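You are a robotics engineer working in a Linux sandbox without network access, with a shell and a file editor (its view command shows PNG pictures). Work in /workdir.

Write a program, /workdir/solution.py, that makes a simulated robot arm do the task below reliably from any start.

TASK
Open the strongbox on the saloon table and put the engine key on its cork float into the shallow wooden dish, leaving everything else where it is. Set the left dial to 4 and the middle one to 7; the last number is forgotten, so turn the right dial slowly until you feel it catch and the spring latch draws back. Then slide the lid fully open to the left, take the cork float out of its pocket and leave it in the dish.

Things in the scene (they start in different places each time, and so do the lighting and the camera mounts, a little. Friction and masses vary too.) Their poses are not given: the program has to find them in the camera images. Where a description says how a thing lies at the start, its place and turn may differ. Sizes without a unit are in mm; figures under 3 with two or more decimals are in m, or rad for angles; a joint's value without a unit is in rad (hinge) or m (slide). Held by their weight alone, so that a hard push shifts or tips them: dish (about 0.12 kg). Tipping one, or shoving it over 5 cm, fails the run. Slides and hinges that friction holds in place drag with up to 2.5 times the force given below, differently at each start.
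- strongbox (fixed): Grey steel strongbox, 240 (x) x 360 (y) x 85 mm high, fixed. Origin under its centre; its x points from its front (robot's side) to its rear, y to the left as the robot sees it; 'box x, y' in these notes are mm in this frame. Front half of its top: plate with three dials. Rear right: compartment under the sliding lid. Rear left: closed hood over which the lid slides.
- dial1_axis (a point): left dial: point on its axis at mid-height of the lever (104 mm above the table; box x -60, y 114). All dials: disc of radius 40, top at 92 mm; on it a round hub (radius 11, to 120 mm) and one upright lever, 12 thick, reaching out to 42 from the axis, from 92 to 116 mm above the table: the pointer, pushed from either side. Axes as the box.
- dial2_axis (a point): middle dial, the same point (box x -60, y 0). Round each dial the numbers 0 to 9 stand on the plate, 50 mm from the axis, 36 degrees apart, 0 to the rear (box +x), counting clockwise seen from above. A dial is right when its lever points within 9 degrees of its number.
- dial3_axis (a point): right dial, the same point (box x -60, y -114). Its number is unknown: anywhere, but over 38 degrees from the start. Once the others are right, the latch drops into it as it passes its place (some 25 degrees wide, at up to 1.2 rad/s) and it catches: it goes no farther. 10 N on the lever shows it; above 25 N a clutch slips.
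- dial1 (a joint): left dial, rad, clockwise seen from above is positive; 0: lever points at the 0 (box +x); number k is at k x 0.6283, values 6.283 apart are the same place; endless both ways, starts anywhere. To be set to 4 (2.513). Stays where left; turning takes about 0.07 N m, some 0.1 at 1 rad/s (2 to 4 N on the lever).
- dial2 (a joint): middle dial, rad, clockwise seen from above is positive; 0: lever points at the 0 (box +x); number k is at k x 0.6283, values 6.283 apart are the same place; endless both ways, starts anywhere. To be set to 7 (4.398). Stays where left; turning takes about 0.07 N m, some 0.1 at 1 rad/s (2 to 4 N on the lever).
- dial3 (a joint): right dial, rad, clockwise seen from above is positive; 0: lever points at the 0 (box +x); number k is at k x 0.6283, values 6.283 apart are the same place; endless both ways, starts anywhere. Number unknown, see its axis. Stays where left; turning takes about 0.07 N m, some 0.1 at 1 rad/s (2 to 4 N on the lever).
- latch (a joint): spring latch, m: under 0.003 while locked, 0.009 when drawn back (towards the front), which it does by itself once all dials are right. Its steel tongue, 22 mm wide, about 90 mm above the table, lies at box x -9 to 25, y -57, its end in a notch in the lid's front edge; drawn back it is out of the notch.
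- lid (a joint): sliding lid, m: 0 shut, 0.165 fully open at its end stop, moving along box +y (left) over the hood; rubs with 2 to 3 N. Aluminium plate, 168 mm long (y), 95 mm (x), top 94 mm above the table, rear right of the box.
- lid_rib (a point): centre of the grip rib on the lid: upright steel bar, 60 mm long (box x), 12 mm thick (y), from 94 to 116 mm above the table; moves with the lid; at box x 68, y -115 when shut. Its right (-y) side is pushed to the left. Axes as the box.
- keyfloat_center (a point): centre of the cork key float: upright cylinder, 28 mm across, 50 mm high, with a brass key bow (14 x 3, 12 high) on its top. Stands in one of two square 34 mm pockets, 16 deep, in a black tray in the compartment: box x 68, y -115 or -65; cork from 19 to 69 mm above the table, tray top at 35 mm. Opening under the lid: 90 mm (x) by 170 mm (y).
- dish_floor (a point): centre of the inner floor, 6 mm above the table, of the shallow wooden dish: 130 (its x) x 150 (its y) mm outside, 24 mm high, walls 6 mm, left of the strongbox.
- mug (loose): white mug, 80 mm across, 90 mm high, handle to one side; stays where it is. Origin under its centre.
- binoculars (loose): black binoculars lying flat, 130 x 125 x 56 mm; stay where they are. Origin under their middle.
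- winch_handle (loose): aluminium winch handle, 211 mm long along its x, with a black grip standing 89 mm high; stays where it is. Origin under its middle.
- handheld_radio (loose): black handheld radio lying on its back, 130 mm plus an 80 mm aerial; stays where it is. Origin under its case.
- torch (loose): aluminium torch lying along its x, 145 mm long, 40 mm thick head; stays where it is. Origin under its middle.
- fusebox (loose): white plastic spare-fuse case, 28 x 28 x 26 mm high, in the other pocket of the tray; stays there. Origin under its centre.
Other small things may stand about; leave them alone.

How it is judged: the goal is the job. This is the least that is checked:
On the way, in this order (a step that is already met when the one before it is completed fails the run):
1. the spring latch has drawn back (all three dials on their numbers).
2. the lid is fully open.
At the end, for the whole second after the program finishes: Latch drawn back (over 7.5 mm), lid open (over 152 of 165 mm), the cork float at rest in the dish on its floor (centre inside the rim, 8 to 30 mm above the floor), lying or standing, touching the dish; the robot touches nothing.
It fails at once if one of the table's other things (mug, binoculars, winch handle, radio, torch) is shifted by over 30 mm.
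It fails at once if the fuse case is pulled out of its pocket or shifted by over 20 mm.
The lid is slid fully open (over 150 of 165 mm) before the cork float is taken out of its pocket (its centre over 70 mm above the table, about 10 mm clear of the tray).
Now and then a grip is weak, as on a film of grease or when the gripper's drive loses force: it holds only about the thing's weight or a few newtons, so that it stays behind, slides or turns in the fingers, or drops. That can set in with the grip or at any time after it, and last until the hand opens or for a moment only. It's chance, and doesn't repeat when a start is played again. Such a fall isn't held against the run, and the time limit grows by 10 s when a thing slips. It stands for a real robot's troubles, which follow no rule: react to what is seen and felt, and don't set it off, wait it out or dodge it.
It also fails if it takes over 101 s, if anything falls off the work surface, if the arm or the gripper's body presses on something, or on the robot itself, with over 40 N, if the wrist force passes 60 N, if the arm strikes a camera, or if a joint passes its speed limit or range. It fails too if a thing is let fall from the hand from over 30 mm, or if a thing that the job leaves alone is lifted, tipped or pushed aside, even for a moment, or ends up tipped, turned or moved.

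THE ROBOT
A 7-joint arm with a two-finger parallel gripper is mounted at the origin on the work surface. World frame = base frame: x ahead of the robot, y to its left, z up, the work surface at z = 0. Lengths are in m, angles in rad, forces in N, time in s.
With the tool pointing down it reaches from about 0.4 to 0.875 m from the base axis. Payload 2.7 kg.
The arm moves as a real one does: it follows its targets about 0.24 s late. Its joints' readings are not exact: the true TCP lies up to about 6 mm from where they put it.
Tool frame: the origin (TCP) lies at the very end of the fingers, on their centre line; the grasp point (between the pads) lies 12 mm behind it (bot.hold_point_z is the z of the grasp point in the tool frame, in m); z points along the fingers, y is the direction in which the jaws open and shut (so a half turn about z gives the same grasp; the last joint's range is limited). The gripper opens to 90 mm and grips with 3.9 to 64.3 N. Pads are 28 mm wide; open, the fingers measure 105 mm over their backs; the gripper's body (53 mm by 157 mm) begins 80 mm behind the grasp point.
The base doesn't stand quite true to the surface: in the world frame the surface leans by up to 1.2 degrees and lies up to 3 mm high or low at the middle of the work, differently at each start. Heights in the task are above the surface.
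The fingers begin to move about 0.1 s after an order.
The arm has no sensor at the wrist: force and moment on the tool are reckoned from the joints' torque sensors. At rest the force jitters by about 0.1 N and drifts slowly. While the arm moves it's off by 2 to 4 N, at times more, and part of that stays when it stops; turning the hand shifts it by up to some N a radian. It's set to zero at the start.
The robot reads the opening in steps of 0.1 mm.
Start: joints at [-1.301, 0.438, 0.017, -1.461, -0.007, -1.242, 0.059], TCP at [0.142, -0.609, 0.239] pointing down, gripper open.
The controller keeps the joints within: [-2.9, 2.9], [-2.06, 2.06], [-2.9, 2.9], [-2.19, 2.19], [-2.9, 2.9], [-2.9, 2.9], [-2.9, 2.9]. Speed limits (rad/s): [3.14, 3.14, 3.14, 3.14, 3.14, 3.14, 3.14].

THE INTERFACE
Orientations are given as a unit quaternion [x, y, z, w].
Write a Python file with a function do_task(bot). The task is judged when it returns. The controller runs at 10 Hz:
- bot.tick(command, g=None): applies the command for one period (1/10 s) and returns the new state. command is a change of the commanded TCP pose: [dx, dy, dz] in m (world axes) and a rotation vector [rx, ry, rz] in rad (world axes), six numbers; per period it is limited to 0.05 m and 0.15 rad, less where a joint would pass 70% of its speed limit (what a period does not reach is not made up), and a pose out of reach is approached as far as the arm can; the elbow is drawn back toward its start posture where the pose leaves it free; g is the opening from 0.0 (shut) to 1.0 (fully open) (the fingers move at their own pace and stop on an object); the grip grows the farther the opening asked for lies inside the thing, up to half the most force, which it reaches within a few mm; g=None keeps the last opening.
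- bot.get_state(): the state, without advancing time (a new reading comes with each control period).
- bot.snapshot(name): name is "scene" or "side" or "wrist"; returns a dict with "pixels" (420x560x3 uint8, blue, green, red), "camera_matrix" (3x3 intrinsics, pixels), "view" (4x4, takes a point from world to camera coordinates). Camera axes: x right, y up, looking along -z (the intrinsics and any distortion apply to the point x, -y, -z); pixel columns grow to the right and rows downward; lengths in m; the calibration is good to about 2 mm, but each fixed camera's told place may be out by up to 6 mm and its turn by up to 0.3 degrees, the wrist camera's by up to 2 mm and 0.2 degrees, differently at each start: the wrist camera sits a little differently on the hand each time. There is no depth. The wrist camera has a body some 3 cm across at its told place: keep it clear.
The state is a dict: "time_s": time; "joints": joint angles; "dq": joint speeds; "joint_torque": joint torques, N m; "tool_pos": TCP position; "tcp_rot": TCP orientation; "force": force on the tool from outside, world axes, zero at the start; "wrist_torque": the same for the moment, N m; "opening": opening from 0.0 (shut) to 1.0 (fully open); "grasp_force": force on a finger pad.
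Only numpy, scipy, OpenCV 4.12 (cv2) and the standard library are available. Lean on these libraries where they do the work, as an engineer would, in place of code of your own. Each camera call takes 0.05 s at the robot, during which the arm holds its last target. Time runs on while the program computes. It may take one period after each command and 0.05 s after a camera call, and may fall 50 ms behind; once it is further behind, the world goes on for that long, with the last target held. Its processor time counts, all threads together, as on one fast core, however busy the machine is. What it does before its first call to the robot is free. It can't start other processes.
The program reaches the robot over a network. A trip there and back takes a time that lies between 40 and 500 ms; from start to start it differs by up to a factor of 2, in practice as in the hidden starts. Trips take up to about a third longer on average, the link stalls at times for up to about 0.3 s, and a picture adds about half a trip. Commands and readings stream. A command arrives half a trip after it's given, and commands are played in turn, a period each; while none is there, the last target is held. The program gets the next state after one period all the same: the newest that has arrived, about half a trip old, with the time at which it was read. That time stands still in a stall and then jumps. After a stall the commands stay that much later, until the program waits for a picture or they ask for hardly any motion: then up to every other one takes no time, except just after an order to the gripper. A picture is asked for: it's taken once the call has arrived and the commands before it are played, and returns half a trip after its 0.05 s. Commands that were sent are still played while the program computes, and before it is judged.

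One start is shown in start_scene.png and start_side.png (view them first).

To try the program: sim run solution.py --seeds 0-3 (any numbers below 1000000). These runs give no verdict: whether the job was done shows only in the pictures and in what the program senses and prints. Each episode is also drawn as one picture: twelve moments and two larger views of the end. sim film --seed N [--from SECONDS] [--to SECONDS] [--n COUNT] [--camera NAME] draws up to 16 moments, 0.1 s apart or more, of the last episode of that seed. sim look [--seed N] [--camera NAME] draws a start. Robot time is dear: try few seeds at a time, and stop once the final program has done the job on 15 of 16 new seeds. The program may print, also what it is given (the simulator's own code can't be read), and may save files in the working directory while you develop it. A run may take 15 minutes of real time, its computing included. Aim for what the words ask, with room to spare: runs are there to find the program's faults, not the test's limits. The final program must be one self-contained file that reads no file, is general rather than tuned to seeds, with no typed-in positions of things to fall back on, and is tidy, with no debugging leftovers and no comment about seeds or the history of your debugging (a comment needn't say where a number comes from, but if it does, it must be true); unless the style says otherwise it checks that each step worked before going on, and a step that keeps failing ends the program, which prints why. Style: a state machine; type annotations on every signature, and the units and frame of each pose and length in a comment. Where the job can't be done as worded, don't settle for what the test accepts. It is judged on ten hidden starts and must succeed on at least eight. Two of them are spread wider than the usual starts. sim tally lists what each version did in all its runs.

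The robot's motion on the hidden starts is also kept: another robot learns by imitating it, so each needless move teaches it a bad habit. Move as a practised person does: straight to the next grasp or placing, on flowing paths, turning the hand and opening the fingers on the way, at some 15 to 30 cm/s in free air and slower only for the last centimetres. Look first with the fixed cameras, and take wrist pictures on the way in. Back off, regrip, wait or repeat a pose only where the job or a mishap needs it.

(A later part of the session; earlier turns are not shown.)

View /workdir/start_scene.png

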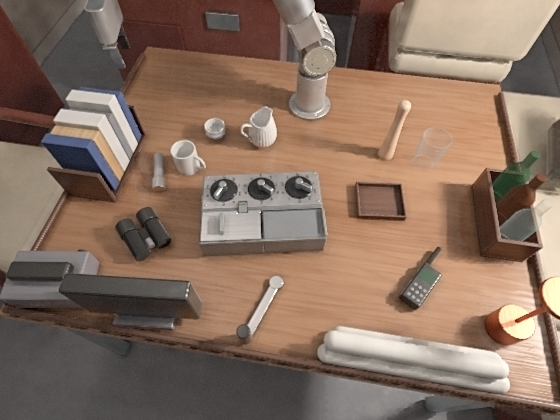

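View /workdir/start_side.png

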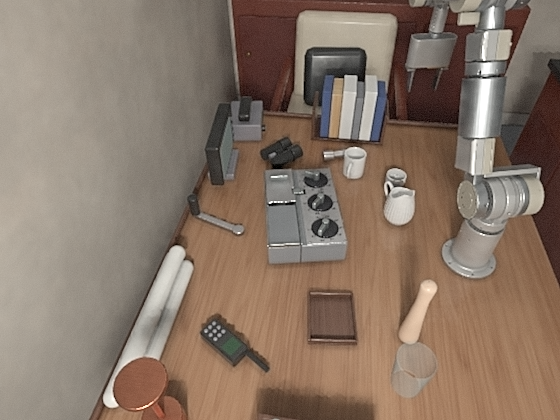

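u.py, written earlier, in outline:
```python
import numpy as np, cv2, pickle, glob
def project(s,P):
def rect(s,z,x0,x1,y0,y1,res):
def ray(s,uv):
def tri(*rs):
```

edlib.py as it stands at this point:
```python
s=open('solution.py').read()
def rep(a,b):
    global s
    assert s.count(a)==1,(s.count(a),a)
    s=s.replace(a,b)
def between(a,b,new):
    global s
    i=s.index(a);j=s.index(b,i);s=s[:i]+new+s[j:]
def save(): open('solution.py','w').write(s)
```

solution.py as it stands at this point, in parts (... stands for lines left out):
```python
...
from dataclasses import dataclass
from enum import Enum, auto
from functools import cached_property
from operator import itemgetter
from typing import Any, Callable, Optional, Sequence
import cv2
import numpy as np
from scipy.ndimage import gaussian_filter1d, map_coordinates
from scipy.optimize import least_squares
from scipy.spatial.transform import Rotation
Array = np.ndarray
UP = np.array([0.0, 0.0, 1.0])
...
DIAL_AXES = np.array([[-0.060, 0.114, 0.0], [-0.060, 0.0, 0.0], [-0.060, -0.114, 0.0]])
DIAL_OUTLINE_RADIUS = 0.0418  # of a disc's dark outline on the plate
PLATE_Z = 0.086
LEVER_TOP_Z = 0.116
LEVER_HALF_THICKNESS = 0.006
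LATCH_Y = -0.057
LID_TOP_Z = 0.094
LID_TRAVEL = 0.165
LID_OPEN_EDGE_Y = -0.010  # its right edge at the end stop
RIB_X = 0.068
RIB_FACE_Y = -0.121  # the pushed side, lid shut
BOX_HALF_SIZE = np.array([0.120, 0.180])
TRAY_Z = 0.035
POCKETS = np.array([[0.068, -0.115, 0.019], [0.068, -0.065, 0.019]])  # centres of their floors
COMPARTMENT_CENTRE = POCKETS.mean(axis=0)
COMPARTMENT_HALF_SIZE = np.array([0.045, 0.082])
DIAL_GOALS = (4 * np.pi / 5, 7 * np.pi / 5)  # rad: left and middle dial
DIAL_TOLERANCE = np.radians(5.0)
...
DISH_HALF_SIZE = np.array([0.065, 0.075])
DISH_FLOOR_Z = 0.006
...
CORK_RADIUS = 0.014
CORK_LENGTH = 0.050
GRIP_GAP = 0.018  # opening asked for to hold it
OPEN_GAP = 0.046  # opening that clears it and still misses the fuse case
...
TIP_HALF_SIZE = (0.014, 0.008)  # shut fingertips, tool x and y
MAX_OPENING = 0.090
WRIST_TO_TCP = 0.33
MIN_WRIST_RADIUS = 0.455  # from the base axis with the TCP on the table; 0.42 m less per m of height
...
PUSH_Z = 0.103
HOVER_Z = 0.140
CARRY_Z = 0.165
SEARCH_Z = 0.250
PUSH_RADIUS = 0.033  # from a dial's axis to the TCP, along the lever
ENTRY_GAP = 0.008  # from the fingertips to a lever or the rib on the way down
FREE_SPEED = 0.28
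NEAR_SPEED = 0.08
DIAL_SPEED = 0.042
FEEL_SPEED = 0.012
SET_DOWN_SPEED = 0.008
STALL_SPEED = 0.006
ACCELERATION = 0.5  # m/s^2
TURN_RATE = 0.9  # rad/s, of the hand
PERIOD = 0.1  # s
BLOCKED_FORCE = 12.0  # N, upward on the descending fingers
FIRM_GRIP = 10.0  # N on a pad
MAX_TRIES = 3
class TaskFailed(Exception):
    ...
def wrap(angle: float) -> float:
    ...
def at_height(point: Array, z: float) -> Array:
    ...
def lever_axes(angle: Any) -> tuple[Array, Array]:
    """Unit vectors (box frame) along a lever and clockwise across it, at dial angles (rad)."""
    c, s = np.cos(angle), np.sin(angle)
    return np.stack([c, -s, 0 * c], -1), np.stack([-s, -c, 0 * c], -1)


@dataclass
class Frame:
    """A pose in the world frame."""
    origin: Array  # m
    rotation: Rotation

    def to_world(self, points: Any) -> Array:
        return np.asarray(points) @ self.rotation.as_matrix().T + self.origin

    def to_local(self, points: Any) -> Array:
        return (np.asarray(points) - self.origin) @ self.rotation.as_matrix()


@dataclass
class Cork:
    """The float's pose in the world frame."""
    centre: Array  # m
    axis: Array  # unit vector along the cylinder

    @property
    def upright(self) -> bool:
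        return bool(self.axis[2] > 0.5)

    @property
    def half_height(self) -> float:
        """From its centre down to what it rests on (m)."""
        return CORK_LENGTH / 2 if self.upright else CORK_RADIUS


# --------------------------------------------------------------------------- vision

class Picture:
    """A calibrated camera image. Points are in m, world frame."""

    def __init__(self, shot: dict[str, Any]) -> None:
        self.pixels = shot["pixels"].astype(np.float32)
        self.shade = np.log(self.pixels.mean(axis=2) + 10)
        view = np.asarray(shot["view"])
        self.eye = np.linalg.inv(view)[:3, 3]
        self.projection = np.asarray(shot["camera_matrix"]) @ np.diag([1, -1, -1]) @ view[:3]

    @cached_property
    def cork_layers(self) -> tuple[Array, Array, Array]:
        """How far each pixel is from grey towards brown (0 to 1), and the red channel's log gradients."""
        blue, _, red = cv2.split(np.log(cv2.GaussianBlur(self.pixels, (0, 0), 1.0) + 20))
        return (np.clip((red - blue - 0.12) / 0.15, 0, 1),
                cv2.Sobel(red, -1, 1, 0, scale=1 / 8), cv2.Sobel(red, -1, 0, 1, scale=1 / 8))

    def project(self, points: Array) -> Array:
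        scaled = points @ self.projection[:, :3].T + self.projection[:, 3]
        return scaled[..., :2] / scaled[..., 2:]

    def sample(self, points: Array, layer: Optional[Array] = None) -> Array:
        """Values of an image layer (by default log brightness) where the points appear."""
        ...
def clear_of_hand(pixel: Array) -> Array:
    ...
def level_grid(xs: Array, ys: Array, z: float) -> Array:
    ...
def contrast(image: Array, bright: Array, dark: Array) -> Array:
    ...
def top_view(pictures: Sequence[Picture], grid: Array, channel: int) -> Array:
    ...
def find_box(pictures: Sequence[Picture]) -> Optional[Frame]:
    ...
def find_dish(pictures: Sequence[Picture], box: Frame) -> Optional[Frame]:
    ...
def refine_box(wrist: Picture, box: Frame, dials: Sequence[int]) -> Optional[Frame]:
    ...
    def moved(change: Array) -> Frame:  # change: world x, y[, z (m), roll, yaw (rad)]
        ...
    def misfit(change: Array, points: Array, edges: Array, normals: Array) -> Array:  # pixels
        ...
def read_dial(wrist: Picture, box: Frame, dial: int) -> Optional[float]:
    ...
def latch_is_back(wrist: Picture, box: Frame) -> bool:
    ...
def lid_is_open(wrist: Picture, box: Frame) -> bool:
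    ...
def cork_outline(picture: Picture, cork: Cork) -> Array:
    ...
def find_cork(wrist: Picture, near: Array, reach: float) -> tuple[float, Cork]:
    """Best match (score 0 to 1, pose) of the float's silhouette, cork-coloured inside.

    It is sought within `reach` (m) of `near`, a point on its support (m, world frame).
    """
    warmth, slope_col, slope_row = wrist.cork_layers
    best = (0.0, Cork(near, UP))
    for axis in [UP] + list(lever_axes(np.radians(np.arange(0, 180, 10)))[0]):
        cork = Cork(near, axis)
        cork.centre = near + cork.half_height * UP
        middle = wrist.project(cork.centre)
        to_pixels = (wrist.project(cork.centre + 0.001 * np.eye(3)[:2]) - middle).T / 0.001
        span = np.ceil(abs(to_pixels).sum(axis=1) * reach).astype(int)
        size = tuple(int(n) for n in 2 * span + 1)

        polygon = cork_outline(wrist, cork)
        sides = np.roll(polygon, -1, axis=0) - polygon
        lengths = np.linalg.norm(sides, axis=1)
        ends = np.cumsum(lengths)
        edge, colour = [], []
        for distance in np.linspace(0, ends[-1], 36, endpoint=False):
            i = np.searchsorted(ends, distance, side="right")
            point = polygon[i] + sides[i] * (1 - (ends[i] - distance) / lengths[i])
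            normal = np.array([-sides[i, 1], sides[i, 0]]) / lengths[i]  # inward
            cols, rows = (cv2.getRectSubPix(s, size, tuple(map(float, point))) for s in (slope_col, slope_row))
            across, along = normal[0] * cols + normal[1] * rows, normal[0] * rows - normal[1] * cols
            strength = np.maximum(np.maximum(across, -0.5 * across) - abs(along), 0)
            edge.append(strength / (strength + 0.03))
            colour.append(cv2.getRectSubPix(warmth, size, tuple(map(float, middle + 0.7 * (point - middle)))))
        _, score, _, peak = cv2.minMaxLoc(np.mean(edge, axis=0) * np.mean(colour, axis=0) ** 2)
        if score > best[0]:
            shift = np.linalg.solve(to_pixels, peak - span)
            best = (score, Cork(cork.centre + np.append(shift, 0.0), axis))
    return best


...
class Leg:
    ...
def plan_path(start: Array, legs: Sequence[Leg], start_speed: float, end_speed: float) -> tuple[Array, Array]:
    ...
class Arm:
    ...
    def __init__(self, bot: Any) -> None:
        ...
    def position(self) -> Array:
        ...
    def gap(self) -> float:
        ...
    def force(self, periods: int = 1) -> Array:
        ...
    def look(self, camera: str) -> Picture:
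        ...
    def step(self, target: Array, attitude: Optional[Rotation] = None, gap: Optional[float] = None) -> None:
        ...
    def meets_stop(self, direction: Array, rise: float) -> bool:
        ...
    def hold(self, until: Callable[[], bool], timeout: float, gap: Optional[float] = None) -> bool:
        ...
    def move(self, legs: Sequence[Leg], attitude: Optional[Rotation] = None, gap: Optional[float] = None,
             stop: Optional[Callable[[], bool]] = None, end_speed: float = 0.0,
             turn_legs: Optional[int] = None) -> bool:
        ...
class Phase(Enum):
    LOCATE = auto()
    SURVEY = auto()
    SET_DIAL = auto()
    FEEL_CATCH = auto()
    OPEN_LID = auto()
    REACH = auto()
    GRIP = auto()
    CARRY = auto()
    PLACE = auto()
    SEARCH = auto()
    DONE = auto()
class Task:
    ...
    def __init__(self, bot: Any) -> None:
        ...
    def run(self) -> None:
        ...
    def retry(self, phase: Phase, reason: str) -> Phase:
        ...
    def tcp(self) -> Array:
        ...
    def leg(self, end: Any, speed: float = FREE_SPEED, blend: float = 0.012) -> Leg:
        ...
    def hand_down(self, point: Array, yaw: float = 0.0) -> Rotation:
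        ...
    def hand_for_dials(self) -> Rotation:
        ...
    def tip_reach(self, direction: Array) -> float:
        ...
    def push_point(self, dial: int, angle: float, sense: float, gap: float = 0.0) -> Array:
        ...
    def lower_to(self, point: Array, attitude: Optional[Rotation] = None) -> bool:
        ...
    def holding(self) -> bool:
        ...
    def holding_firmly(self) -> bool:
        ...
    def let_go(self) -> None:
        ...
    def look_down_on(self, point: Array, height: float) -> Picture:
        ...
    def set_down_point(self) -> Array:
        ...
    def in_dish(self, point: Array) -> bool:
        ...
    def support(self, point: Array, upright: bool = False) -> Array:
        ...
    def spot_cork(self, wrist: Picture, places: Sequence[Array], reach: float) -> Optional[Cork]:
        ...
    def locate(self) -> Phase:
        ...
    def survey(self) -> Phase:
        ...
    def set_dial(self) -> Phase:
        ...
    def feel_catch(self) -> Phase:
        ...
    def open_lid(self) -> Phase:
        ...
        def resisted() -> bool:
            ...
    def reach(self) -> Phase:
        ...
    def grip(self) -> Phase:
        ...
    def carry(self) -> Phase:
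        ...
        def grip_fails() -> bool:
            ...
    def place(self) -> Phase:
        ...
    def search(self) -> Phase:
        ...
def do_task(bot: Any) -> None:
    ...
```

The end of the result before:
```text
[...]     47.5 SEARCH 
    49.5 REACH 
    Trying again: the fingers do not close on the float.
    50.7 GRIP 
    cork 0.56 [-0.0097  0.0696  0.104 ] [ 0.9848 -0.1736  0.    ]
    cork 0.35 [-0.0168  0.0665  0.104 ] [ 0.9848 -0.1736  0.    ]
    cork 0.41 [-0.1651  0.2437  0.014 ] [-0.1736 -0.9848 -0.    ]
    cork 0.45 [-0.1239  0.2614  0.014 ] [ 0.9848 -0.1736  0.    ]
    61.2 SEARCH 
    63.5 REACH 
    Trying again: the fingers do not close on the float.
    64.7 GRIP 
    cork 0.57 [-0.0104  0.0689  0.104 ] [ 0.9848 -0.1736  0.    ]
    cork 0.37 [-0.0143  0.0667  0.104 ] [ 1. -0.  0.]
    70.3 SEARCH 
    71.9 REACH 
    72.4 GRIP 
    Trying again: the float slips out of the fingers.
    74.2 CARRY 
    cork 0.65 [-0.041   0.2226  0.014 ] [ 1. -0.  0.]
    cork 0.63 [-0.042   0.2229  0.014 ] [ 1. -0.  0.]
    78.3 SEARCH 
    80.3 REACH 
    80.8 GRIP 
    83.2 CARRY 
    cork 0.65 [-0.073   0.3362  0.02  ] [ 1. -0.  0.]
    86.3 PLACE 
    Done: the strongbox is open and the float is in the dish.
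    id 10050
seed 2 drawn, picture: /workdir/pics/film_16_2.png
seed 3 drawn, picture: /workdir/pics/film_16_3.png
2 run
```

```bash
cd /workdir; cp data/run_21253.pkl data/drop_2.pkl; cp data/run_10050.pkl data/drop_3.pkl; python3 -c "
from u import *
a=[]
for k in (2,3):
    for p in pickle.load(open(f'data/drop_{k}.pkl','rb'))['pics']:
        if p['phase'] in('SEARCH','PLACE') and p['name']=='wrist':
            a.append(cv2.putText(p['pixels'][:330].copy(),f'{k} {p[\"t\"]:.1f}',(200,322),0,.6,(0,0,255),2))
a+=[a[0]*0]*(-len(a)%3)
cv2.imwrite('m.png',np.vstack([np.hstack(a[i:i+3]) for i in range(0,len(a),3)]))
"
```

View /workdir/m.png

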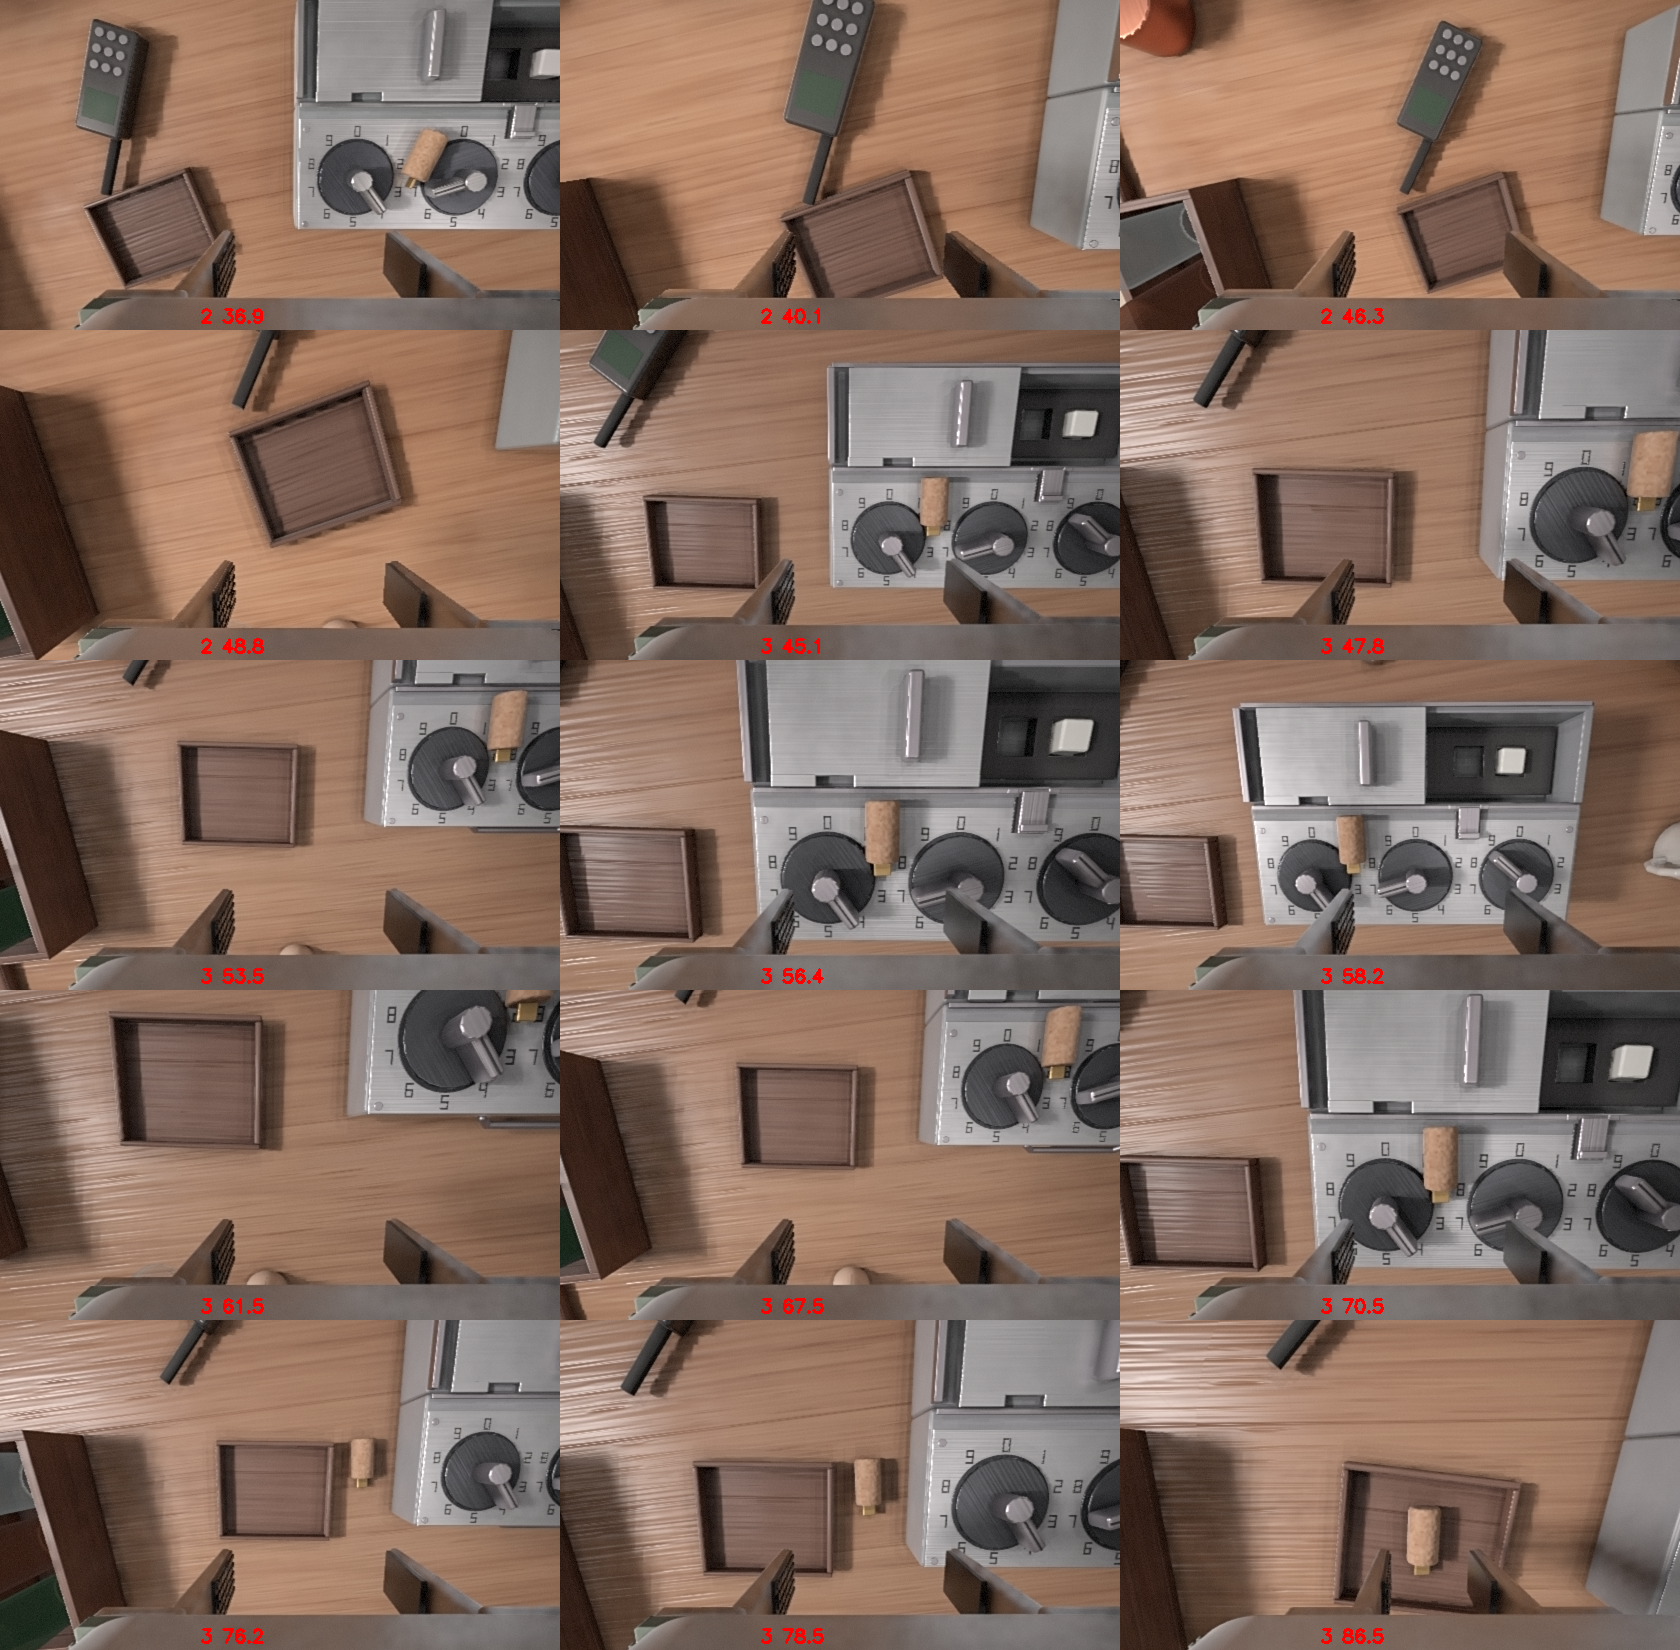

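```bash
cd /workdir; mkdir -p keep; cp data/run_{72185,16825,71357,99782,60851}.pkl keep/; python3 - <<'E'
from u import *
def st(im,c,r,n=5):
    b,g,r_=im[r-n:r+n,c-n:c+n].reshape(-1,3).mean(0);return f"({r_:.0f},{g:.0f},{b:.0f}) w={np.log((r_+20)/(b+20)):.2f} h={(g-b)/(r_-b):.2f}"
W=lambda f:{round(p['t'],1):p['pixels'] for p in pickle.load(open(f,'rb'))['pics'] if p['name']=='wrist'}
a=W('data/drop_2.pkl');b=W('data/drop_3.pkl')
for im,c,d,t in [(a[36.9],(427,153),(160,230),(230,100)),(b[45.1],(375,170),(150,210),(200,100)),(b[78.5],(310,160),(210,190),(250,80)),(b[86.5],(303,215),(350,190),(300,80))]+[(list(W(f'keep/run_{k}.pkl').values())[-1],(294,215),(280,180),(400,100)) for k in (72185,16825,71357)]+[(list(W(f'keep/run_{k}.pkl').values())[-1],(314,207),(300,100),(200,100)) for k in (99782,60851)]:
    print('cork',st(im,*c,4),'dish',st(im,*d),'table',st(im,*t))
from edlib import *
between("    def cork_layers","    def project",'''    def cork_layers(self) -> tuple[Array, Array, Array]:
        """How cork-coloured each pixel is (0 to 1), and the gradients of its orange tint."""
        blue, green, red = cv2.split(cv2.GaussianBlur(self.pixels, (0, 0), 1.0))
        tint = np.maximum(red - blue, 0)
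        saturated = np.clip((np.log((red + 20) / (blue + 20)) - 0.12) / 0.15, 0, 1)
        yellowish = np.clip(((green - blue) / (tint + 1) - 0.22) / 0.15, 0, 1)
        orange = np.log(tint + 0.25 * red + 10)
        return (saturated * yellowish,
                cv2.Sobel(orange, -1, 1, 0, scale=1 / 8), cv2.Sobel(orange, -1, 0, 1, scale=1 / 8))

''')
rep('''        _, score, _, peak = cv2.minMaxLoc(np.mean(edge, axis=0) * np.mean(colour, axis=0) ** 2)
''','''        arcs = np.reshape(edge, (12, 3, *edge[0].shape)).mean(axis=1)
        weakest = (arcs + np.roll(arcs, 1, axis=0) + np.roll(arcs, 2, axis=0)).min(axis=0) / 3
        _, score, _, peak = cv2.minMaxLoc((arcs.mean(axis=0) + weakest) / 2 * np.mean(colour, axis=0) ** 2)
''')
save()
E
cat > t4.py <<'E'
from solution import *
import pickle,glob,time,sys
cv2.setNumThreads(1)
np.set_printoptions(precision=3,suppress=True,linewidth=220)
ims=[]
for f in sys.argv[1:]:
  for p in pickle.load(open(f,'rb'))['pics']:
    if p['name']!='wrist' or p['phase'] not in('SEARCH','PLACE','OPEN_LID'): continue
    T=Task.__new__(Task);T.box,T.dish=[Frame(p[k][0],Rotation.from_quat(p[k][1])) for k in('box','dish')];w=Picture(p)
    pl=np.array([T.support(q) for q in T.box.to_world(level_grid(np.arange(-0.3,0.31,0.1),np.arange(-0.3,0.61,0.1),0.0)).reshape(-1,3)])
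    c,r=w.project(pl).T
    M=sorted([find_cork(w,q,.055) for q in pl[(c>0)&(c<560)&(r>0)&(r<300)]],key=lambda m:-m[0])[:7]
    M=sorted([find_cork(w,T.support(c.centre,c.upright),.025) for _,c in M],key=lambda m:-m[0])
    o=[m for m in M if np.linalg.norm(w.project(m[1].centre)-w.project(M[0][1].centre))>40][0]
    im=p['pixels'][:300].copy()
    for m,col in((M[0],(0,255,0)),(o,(255,0,0))): cv2.polylines(im,[np.int32(cork_outline(w,m[1]))],True,col,1)
    cv2.putText(im,f"{M[0][0]:.2f} {o[0]:.2f}",(5,30),0,1,(0,255,255),2);ims.append(cv2.resize(im,None,fx=.8,fy=.8,interpolation=cv2.INTER_AREA))
ims+=[ims[0]*0]*(-len(ims)%4)
cv2.imwrite('m.png',np.vstack([np.hstack(ims[i:i+4]) for i in range(0,len(ims),4)]))
E
python3 t4.py data/drop_* keep/*
```

View /workdir/m.png

```text
cork (193,152,123) w=0.40 h=0.42 dish (126,101,92) w=0.26 h=0.27 table (177,133,105) w=0.46 h=0.39
cork (178,139,113) w=0.40 h=0.40 dish (130,103,94) w=0.27 h=0.26 table (157,121,101) w=0.38 h=0.36
cork (172,135,110) w=0.39 h=0.40 dish (124,97,87) w=0.30 h=0.26 table (159,122,101) w=0.39 h=0.37
cork (192,150,123) w=0.39 h=0.40 dish (125,94,83) w=0.34 h=0.27 table (171,131,107) w=0.41 h=0.37
cork (215,173,141) w=0.38 h=0.43 dish (146,114,102) w=0.30 h=0.26 table (198,148,119) w=0.45 h=0.36
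cork (210,171,138) w=0.37 h=0.45 dish (116,90,79) w=0.33 h=0.31 table (176,136,109) w=0.42 h=0.40
cork (195,162,131) w=0.35 h=0.49 dish (131,105,92) w=0.29 h=0.32 table (182,139,108) w=0.45 h=0.42
cork (107,83,65) w=0.40 h=0.41 dish (77,54,41) w=0.47 h=0.36 table (74,52,39) w=0.46 h=0.36
cork (158,123,97) w=0.42 h=0.42 dish (152,115,97) w=0.39 h=0.33 table (152,113,94) w=0.41 h=0.33
```

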